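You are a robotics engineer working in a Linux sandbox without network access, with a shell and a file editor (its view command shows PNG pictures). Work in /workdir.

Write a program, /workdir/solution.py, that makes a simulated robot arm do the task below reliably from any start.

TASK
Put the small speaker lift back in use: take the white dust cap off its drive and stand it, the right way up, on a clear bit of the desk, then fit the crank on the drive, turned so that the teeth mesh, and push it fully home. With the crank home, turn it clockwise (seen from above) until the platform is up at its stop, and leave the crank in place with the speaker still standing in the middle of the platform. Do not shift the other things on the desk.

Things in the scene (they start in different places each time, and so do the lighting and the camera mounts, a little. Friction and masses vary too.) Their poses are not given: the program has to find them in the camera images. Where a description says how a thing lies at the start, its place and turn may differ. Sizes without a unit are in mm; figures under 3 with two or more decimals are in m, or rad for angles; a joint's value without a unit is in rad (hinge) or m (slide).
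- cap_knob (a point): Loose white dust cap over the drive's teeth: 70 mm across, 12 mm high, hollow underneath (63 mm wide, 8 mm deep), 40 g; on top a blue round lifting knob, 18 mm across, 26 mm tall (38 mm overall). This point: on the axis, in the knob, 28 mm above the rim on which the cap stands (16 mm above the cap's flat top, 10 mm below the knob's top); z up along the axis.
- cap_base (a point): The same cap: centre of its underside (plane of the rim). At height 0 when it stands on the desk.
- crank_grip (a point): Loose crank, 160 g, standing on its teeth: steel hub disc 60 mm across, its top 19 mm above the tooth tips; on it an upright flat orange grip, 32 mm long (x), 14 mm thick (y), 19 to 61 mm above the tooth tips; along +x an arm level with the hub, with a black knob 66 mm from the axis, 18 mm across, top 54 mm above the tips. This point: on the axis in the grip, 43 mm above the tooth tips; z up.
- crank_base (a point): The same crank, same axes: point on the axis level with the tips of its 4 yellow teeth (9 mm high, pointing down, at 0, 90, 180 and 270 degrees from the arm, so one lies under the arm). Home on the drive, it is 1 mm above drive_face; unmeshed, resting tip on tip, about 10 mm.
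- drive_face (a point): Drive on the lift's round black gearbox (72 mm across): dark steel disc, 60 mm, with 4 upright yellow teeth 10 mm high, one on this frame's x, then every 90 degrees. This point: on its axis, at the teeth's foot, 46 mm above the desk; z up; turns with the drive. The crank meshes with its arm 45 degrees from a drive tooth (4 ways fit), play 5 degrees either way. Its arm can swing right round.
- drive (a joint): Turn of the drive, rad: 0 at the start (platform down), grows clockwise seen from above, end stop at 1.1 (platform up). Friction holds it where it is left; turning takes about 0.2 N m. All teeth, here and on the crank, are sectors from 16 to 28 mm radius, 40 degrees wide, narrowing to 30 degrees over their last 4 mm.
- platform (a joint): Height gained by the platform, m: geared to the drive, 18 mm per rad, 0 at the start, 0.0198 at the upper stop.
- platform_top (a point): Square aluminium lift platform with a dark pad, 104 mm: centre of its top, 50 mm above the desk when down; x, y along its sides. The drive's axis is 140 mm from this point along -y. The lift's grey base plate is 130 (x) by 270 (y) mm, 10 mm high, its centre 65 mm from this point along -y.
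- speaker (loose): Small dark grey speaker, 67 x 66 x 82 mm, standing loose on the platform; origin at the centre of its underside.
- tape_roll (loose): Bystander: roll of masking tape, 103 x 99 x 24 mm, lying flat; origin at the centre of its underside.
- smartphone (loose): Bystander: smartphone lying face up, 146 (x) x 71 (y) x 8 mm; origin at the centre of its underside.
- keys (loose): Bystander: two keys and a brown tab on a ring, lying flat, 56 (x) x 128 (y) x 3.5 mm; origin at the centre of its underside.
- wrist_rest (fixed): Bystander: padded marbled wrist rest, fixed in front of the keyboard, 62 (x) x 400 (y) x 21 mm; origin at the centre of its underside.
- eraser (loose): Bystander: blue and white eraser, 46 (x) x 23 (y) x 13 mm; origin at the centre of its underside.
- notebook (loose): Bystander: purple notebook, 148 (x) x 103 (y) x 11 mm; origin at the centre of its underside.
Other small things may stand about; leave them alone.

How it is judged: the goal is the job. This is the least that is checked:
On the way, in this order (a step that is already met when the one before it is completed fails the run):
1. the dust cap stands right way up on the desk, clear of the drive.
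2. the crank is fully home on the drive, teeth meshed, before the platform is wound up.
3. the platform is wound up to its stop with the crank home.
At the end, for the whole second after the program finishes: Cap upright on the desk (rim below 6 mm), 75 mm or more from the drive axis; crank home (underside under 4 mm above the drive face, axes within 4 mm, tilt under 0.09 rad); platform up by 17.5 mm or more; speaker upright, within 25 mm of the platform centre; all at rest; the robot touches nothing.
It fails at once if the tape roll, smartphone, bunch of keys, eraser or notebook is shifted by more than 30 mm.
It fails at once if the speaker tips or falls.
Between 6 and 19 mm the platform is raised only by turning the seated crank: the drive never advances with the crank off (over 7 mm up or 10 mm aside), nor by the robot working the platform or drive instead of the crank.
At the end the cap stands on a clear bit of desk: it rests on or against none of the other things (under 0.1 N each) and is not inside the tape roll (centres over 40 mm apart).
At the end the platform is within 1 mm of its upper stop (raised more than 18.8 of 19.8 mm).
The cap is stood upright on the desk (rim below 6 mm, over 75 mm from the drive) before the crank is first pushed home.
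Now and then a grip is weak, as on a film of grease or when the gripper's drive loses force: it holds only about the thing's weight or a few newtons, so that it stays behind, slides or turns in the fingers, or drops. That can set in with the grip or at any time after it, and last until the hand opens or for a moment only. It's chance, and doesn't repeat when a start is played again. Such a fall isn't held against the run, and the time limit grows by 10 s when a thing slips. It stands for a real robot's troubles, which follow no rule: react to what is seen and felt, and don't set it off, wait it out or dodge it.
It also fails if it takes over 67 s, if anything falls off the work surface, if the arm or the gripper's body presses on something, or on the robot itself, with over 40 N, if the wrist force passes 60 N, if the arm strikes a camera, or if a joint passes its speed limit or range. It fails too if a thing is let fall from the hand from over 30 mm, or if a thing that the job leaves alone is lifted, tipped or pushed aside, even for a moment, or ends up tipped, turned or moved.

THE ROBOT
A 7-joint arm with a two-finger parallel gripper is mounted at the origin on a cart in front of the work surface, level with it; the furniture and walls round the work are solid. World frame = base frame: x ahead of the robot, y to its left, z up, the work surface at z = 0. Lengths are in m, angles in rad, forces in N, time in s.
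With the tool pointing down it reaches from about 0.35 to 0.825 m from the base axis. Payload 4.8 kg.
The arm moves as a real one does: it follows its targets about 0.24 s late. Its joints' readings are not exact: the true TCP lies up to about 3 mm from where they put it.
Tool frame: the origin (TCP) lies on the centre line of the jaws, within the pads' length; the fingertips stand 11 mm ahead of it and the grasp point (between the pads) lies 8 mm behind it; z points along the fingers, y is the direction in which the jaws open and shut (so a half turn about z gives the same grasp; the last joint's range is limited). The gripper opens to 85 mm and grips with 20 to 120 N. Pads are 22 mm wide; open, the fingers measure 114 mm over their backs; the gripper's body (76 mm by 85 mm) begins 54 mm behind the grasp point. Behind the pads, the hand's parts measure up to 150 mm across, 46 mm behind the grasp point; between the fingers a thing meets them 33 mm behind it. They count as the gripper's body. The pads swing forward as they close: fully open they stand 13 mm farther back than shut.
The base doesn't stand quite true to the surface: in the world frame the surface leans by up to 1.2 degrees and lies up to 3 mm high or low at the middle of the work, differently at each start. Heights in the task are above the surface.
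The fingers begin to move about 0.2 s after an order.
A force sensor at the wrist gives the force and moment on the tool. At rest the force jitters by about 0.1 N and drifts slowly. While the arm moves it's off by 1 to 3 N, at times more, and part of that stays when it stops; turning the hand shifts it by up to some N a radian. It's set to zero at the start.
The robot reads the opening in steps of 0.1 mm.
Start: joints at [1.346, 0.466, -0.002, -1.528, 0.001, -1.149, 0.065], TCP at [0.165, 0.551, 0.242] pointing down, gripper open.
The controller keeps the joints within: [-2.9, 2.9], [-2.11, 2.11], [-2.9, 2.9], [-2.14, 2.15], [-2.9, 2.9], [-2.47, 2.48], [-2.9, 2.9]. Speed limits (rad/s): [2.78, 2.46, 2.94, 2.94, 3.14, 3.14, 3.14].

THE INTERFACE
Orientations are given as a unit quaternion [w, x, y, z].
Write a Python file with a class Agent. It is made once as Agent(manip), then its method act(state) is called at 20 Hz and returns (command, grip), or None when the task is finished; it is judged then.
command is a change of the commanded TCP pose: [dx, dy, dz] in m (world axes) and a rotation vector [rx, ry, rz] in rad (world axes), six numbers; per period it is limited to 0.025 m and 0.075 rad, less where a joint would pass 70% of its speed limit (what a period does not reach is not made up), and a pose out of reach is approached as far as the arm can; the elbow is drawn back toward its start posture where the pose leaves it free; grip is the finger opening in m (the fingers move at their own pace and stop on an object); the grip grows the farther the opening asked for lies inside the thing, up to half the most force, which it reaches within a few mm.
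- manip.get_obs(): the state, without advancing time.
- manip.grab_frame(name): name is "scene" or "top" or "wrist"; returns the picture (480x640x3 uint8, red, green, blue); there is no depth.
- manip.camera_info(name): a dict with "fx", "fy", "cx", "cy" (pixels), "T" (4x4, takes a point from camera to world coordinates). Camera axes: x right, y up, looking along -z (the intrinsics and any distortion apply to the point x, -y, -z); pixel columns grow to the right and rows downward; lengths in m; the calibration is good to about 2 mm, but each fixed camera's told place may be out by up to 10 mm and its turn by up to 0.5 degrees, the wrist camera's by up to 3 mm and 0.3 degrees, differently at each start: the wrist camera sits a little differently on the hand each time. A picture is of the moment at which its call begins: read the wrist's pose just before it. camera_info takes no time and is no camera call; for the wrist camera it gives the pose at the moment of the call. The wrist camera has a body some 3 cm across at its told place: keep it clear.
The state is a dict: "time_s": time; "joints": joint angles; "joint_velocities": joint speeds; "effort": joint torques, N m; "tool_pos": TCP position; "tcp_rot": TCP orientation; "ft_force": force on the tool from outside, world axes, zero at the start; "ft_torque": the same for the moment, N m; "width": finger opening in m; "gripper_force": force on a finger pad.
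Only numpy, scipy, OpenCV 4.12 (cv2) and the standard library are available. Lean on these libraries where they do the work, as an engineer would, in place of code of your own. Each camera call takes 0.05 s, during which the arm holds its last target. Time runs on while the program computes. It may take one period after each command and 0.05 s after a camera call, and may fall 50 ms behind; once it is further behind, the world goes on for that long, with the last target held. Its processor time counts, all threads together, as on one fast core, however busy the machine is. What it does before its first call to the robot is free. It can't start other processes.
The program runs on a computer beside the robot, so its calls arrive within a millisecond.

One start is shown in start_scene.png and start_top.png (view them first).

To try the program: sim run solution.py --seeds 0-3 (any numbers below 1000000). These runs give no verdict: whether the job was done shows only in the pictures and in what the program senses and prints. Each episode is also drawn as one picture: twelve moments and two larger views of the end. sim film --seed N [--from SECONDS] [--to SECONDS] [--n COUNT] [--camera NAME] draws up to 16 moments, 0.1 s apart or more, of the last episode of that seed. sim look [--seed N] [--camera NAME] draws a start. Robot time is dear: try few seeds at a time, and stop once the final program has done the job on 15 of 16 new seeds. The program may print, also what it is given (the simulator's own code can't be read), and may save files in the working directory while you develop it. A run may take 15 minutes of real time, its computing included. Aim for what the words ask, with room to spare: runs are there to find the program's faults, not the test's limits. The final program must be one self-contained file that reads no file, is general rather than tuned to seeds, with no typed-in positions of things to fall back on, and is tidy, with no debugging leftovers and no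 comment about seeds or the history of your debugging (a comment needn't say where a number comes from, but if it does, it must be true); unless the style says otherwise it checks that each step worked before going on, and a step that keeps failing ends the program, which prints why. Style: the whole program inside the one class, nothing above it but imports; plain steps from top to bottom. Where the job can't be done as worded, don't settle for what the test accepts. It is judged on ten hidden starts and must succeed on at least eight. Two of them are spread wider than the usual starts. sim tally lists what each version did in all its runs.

View /workdir/start_scene.png

View /workdir/start_top.png

```bash
cd /workdir; ls -la; sim --help; nproc; python3 -c "import cv2,scipy;print(cv2.__version__,scipy.__version__)"
```

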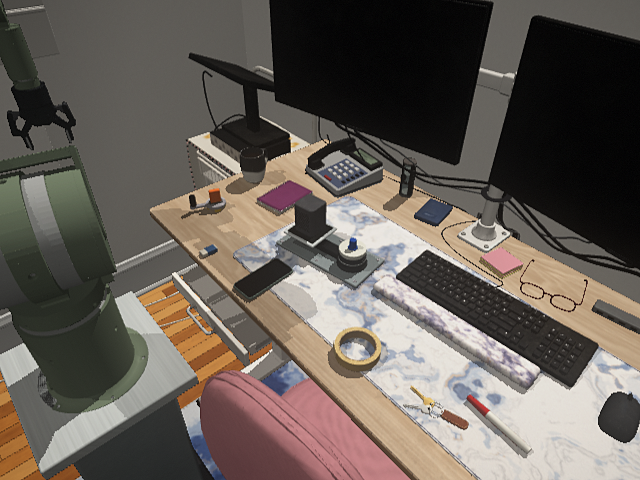

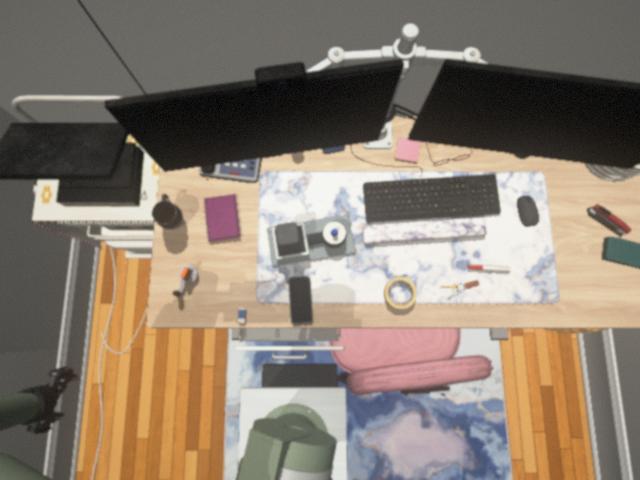

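```text
total 928
drwxr-xr-x  3 agent agent   4096 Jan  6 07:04 .
drwxr-xr-x 23 root  root    4096 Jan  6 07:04 ..
drwxr-xr-x  2 agent agent   4096 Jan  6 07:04 pics
-rw-r--r--  1 agent agent 479599 Jan  1  1970 start_scene.png
-rw-r--r--  1 agent agent 454596 Jan  1  1970 start_top.png
usage: sim [-h] {run,look,film,tally} ...

positional arguments:
  {run,look,film,tally}

options:
  -h, --help            show this help message and exit
4
4.12.0 1.16.1
```

```bash
cd /workdir; sim run --help; sim look --help; sim film --help; sim tally; ls pics; for s in 1 2 3 4 5 6; do sim look --seed $s --camera top; done
```

```text
usage: sim run [-h] [--seeds SEEDS] [--film] program

positional arguments:
  program

options:
  -h, --help     show this help message and exit
  --seeds SEEDS
  --film
usage: sim look [-h] [--seed SEED] [--camera CAMERA]

options:
  -h, --help       show this help message and exit
  --seed SEED
  --camera CAMERA
usage: sim film [-h] [--seed SEED] [--from START] [--to STOP] [--n N]
                [--camera CAMERA]

options:
  -h, --help       show this help message and exit
  --seed SEED
  --from START
  --to STOP
  --n N
  --camera CAMERA
no runs yet
picture: /workdir/pics/look_1.png
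picture: /workdir/pics/look_2.png
picture: /workdir/pics/look_3.png
picture: /workdir/pics/look_4.png
picture: /workdir/pics/look_5.png
picture: /workdir/pics/look_6.png
```

```bash
cd /workdir; python3 -c "
import cv2,numpy as np
I=[cv2.imread(f'pics/look_{s}.png') for s in range(1,7)]
print(I[0].shape)
cv2.imwrite('m.png',np.vstack([np.hstack(I[i:i+2]) for i in (0,2,4)]))"
cat > probe.py <<'E'
import numpy as np, cv2, pickle
class Agent:
    def __init__(s,m):
        s.m=m
        np.set_printoptions(precision=4,suppress=True)
        print(m.get_obs())
        for n in ('scene','top','wrist'):
            print(n,m.camera_info(n))
            cv2.imwrite(f'p_{n}.png',m.grab_frame(n)[...,::-1])
    def act(s,st): return None
E
sim run probe.py --seeds 1
```

View /workdir/m.png

```text
(480, 640, 3)
seed 1: ran (1.45 s)
  peaks (forces smoothed over 0.04 s; joint_speed as a share of its limit): {'wrist_N': 0.02, 'joint_speed': 0.0}
  printed:
    {'time_s': 0.0, 'joints': array([ 1.3464,  0.4662, -0.0015, -1.5282,  0.0009, -1.1487,  0.0646]), 'joint_velocities': array([-0.0006, -0.0001,  0.0008,  0.0004,  0.0004,  0.0007,  0.0005]), 'effort': array([ -1.3476, -73.4947,  -5.0167,  38.1669,  -1.2432,   0.0346,
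             0.0338]), 'tool_pos': array([0.1646, 0.5504, 0.2416]), 'tcp_rot': array([ 0.0005,  0.8021,  0.5973, -0.0006]), 'ft_force': array([0., 0., 0.]), 'ft_torque': array([ 0.0029, -0.0067,  0.002 ]), 'gripper_force': 0.0, 'width': 0.085351}
    scene {'fx': 465.83810104393655, 'fy': 465.83810104393655, 'cx': 321.3868697056649, 'cy': 232.8850670343068, 'T': array([[ 0.7461,  0.4275, -0.5105, -0.0006],
           [-0.6657,  0.461 , -0.5868, -0.7564],
           [-0.0155,  0.7776,  0.6285,  0.8263],
           [ 0.    ,  0.    ,  0.    ,  1.    ]])}
    top {'fx': 437.1850578216116, 'fy': 437.1850578216116, 'cx': 312.982934296068, 'cy': 236.8855067261959, 'T': array([[-0.0188,  0.9846, -0.1739,  0.3398],
           [-0.9998, -0.0182,  0.0052, -0.0514],
           [ 0.002 ,  0.174 ,  0.9848,  1.3564],
           [ 0.    ,  0.    ,  0.    ,  1.    ]])}
    wrist {'fx': 390.31590977223277, 'fy': 390.31590977223277, 'cx': 314.39471751699114, 'cy': 242.2158698590068, 'T': array([[ 0.9582,  0.2762,  0.074 ,  0.1669],
           [-0.2859,  0.925 ,  0.25  ,  0.6186],
           [ 0.0006, -0.2608,  0.9654,  0.3737],
           [ 0.    ,  0.    ,  0.    ,  1.    ]])}
1 run
```

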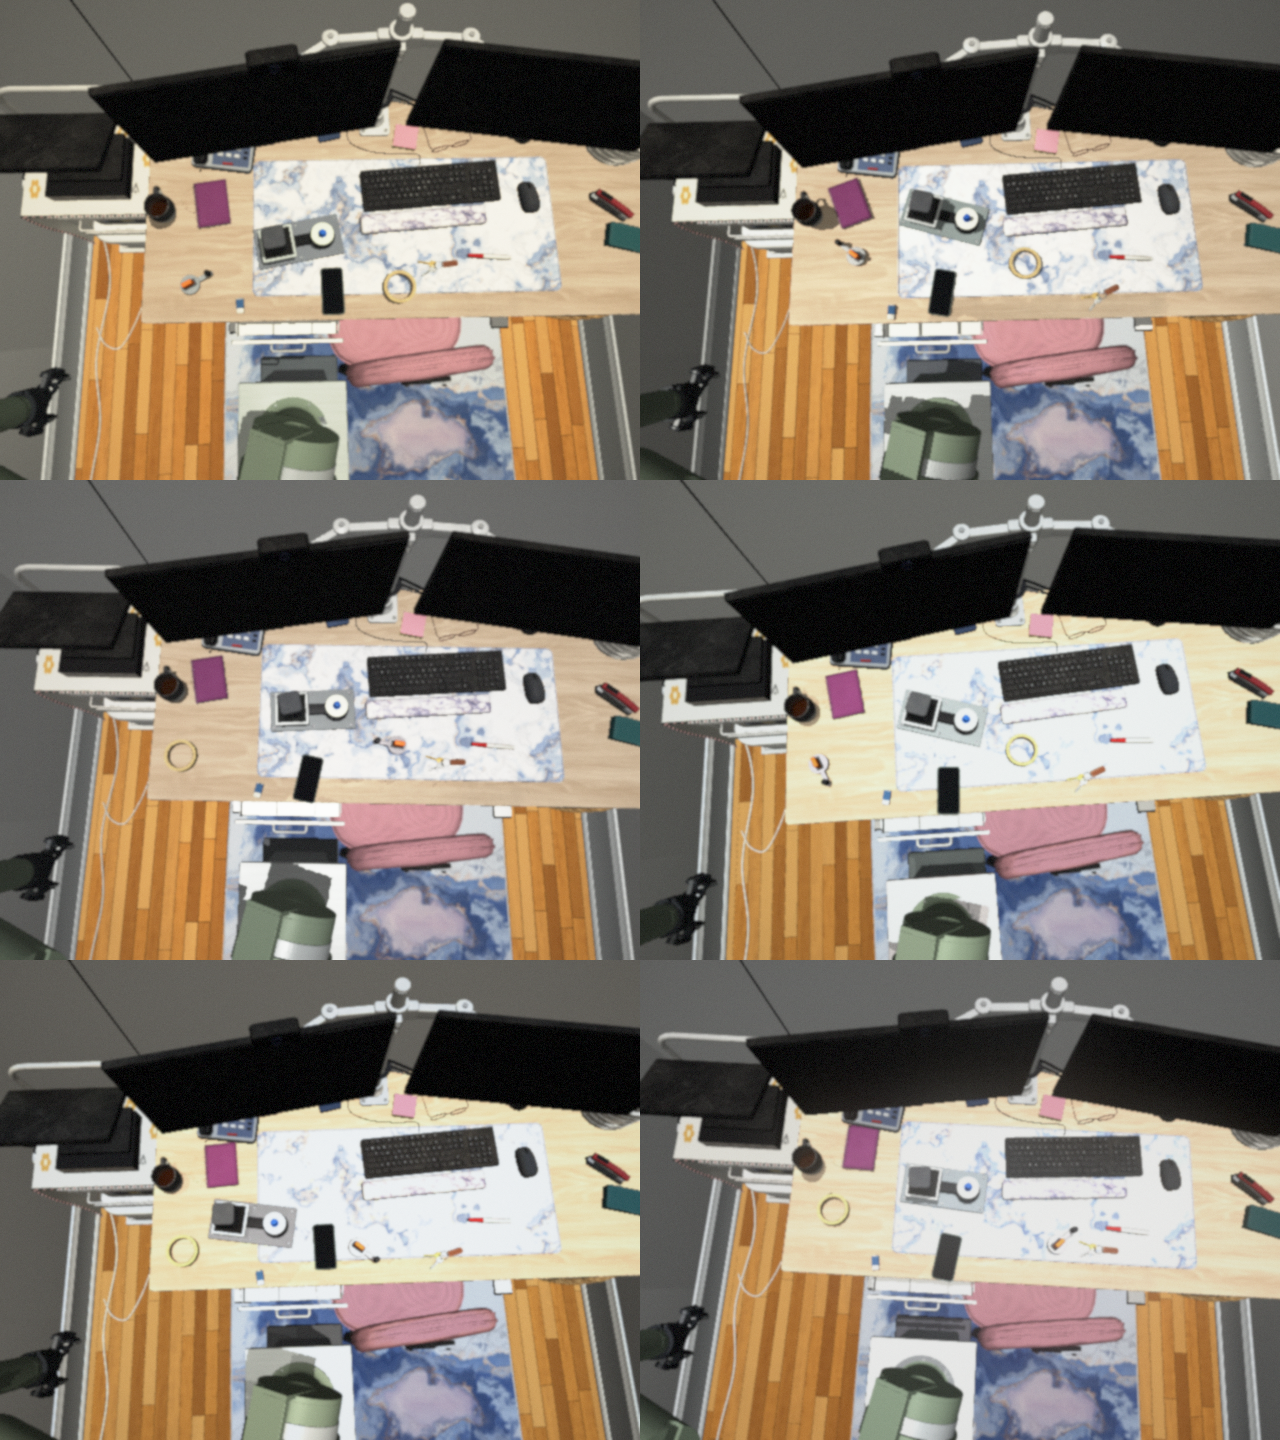

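```bash
cd /workdir; cat > probe.py <<'E'
import numpy as np, cv2, pickle, os, glob
class Agent:
    def __init__(s,m):
        s.m=m
        d={}
        for n in ('scene','top','wrist'):
            d[n]=(m.camera_info(n),m.grab_frame(n))
        os.makedirs('st',exist_ok=True)
        pickle.dump(d,open('st/%d.pkl'%(int(d['top'][0]['fx']*1e4)),'wb'))
    def act(s,st): return None
E
sim run probe.py --seeds 1-12 | grep seed; ls -tr st
cat > vis.py <<'E'
import numpy as np,cv2,pickle,glob
def proj(c,P):
    T=np.array(c['T']);q=(P-T[:3,3])@T[:3,:3]
    return np.stack([c['cx']+c['fx']*q[...,0]/-q[...,2],c['cy']+c['fy']*q[...,1]/q[...,2]],-1)
def rect(c,im,z=0,x=(0.9,0.25),y=(0.55,-0.65),r=0.002):
    X,Y=np.meshgrid(np.arange(x[0],x[1],-r),np.arange(y[0],y[1],-r),indexing='ij')
    uv=proj(c,np.stack([X,Y,X*0+z],-1)).astype('f4')
    return cv2.remap(im,uv[...,0],uv[...,1],cv2.INTER_CUBIC)
E
python3 -c "
from vis import *
o=[]
for f in sorted(glob.glob('st/*'))[:12]:
    d=pickle.load(open(f,'rb'))
    r=rect(*d['top']).copy()
    for x in np.arange(.3,.9,.1): cv2.putText(r,'%.1f'%x,(0,int((.9-x)/.002)),0,.4,(255,0,0))
    for y in np.arange(-.6,.55,.1): cv2.putText(r,'|%.1f'%y,(int((.55-y)/.002),320),0,.4,(255,0,0))
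    o.append(r)
cv2.imwrite('m.png',np.vstack([np.hstack(o[i:i+3]) for i in range(0,12,3)])[...,::-1])
"
```

View /workdir/m.png

```text
seed 1: ran (1.45 s)
seed 2: ran (1.45 s)
seed 3: ran (1.45 s)
seed 4: ran (1.45 s)
seed 5: ran (1.45 s)
seed 6: ran (1.45 s)
seed 7: ran (1.45 s)
seed 8: ran (1.45 s)
seed 9: ran (1.45 s)
seed 10: ran (1.45 s)
seed 11: ran (1.45 s)
seed 12: ran (1.45 s)
4371850.pkl
Traceback (most recent call last):
  File "<string>", line 10, in <module>
    cv2.imwrite('m.png',np.vstack([np.hstack(o[i:i+3]) for i in range(0,12,3)])[...,::-1])
                                   ~~~~~~~~~^^^^^^^^^^
ValueError: need at least one array to concatenate
```

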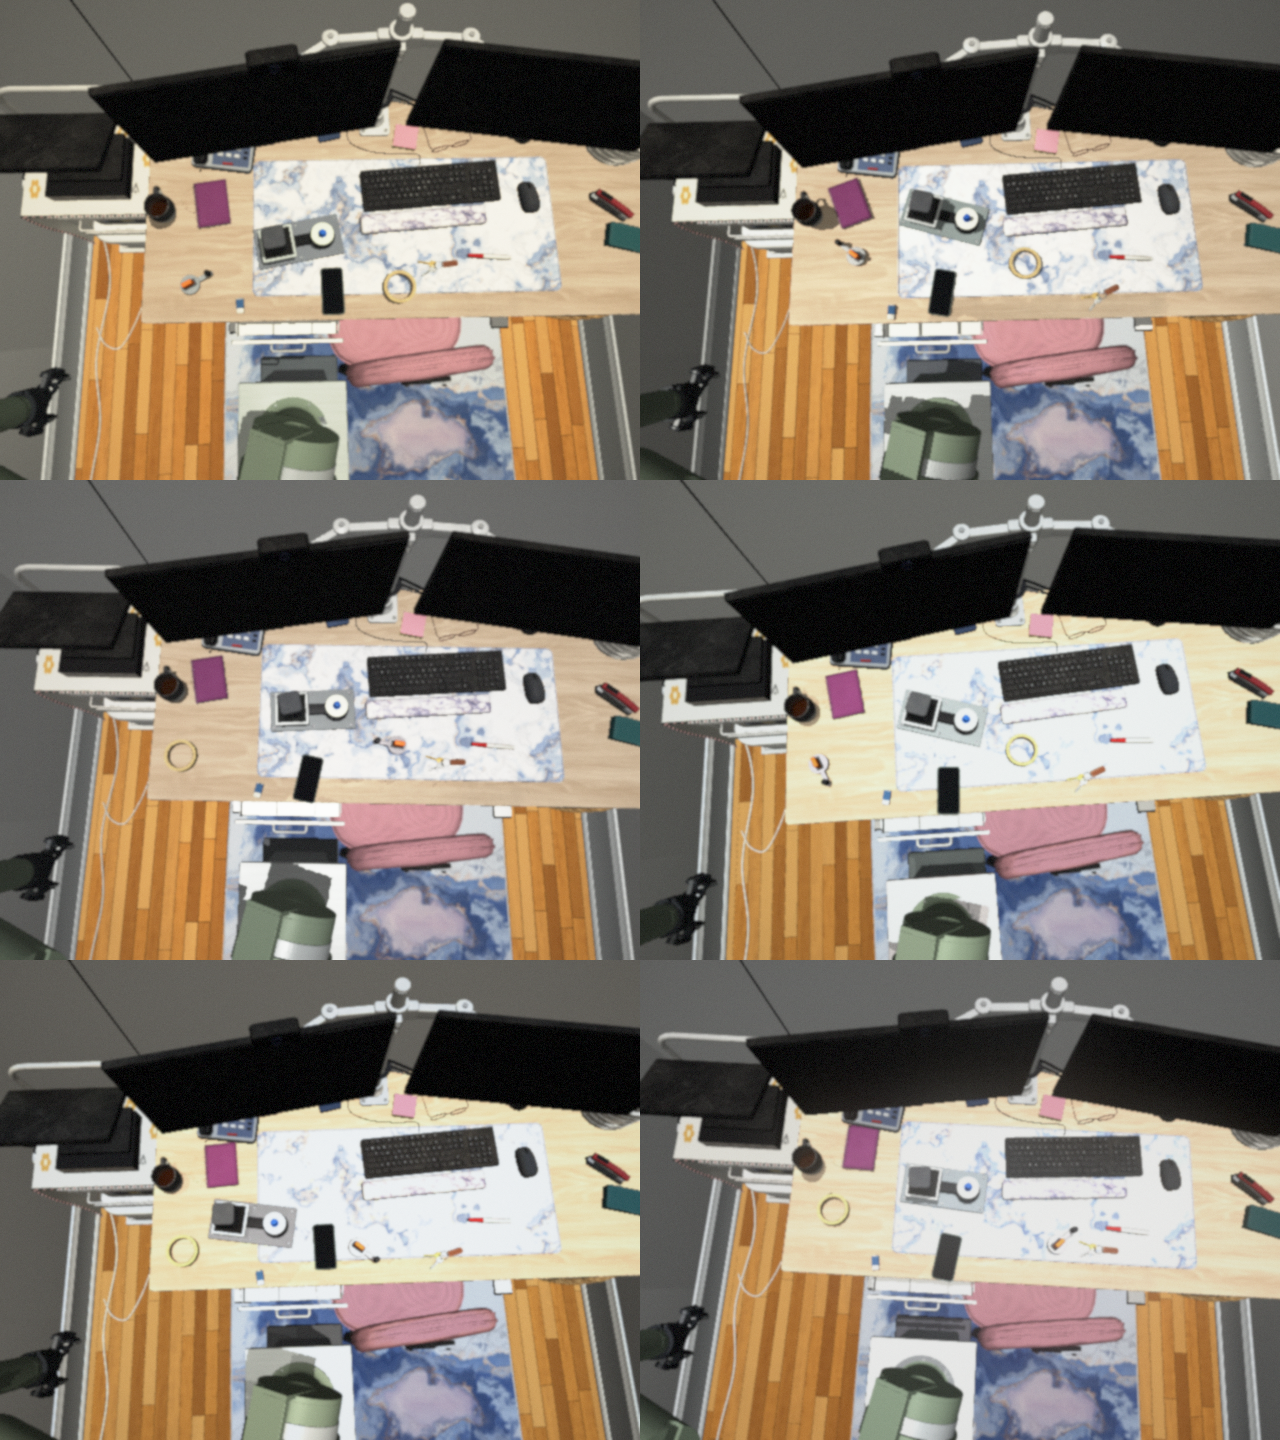

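```bash
cd /workdir; rm st/*; sed -i "s|int(d\['top'\]\[0\]\['fx'\]\*1e4)|int(abs(d['top'][0]['T'][0][3])*1e7)|" probe.py
for s in $(seq 1 12); do sim run probe.py --seeds $s >/dev/null; mv st/[0-9]*.pkl st/s$(printf %02d $s).pkl; done; ls st
cat > mont.py <<'E'
from vis import *
for cam in ('top','scene'):
  o=[]
  for f in sorted(glob.glob('st/*'))[:12]:
    d=pickle.load(open(f,'rb'))
    r=rect(*d[cam]).copy()
    for x in np.arange(.3,.9,.1): cv2.putText(r,'%.1f'%x,(0,int((.9-x)/.002)),0,.4,(255,0,0))
    for y in np.arange(-.6,.55,.1): cv2.putText(r,'|%.1f'%y,(int((.55-y)/.002),320),0,.4,(255,0,0))
    o.append(r)
  cv2.imwrite(f'm_{cam}.png',np.vstack([np.hstack(o[i:i+3]) for i in range(0,12,3)])[...,::-1])
E
python3 mont.py
```

View /workdir/m_top.png

View /workdir/m_scene.png

```text
s01.pkl
s02.pkl
s03.pkl
s04.pkl
s05.pkl
s06.pkl
s07.pkl
s08.pkl
s09.pkl
s10.pkl
s11.pkl
s12.pkl
```

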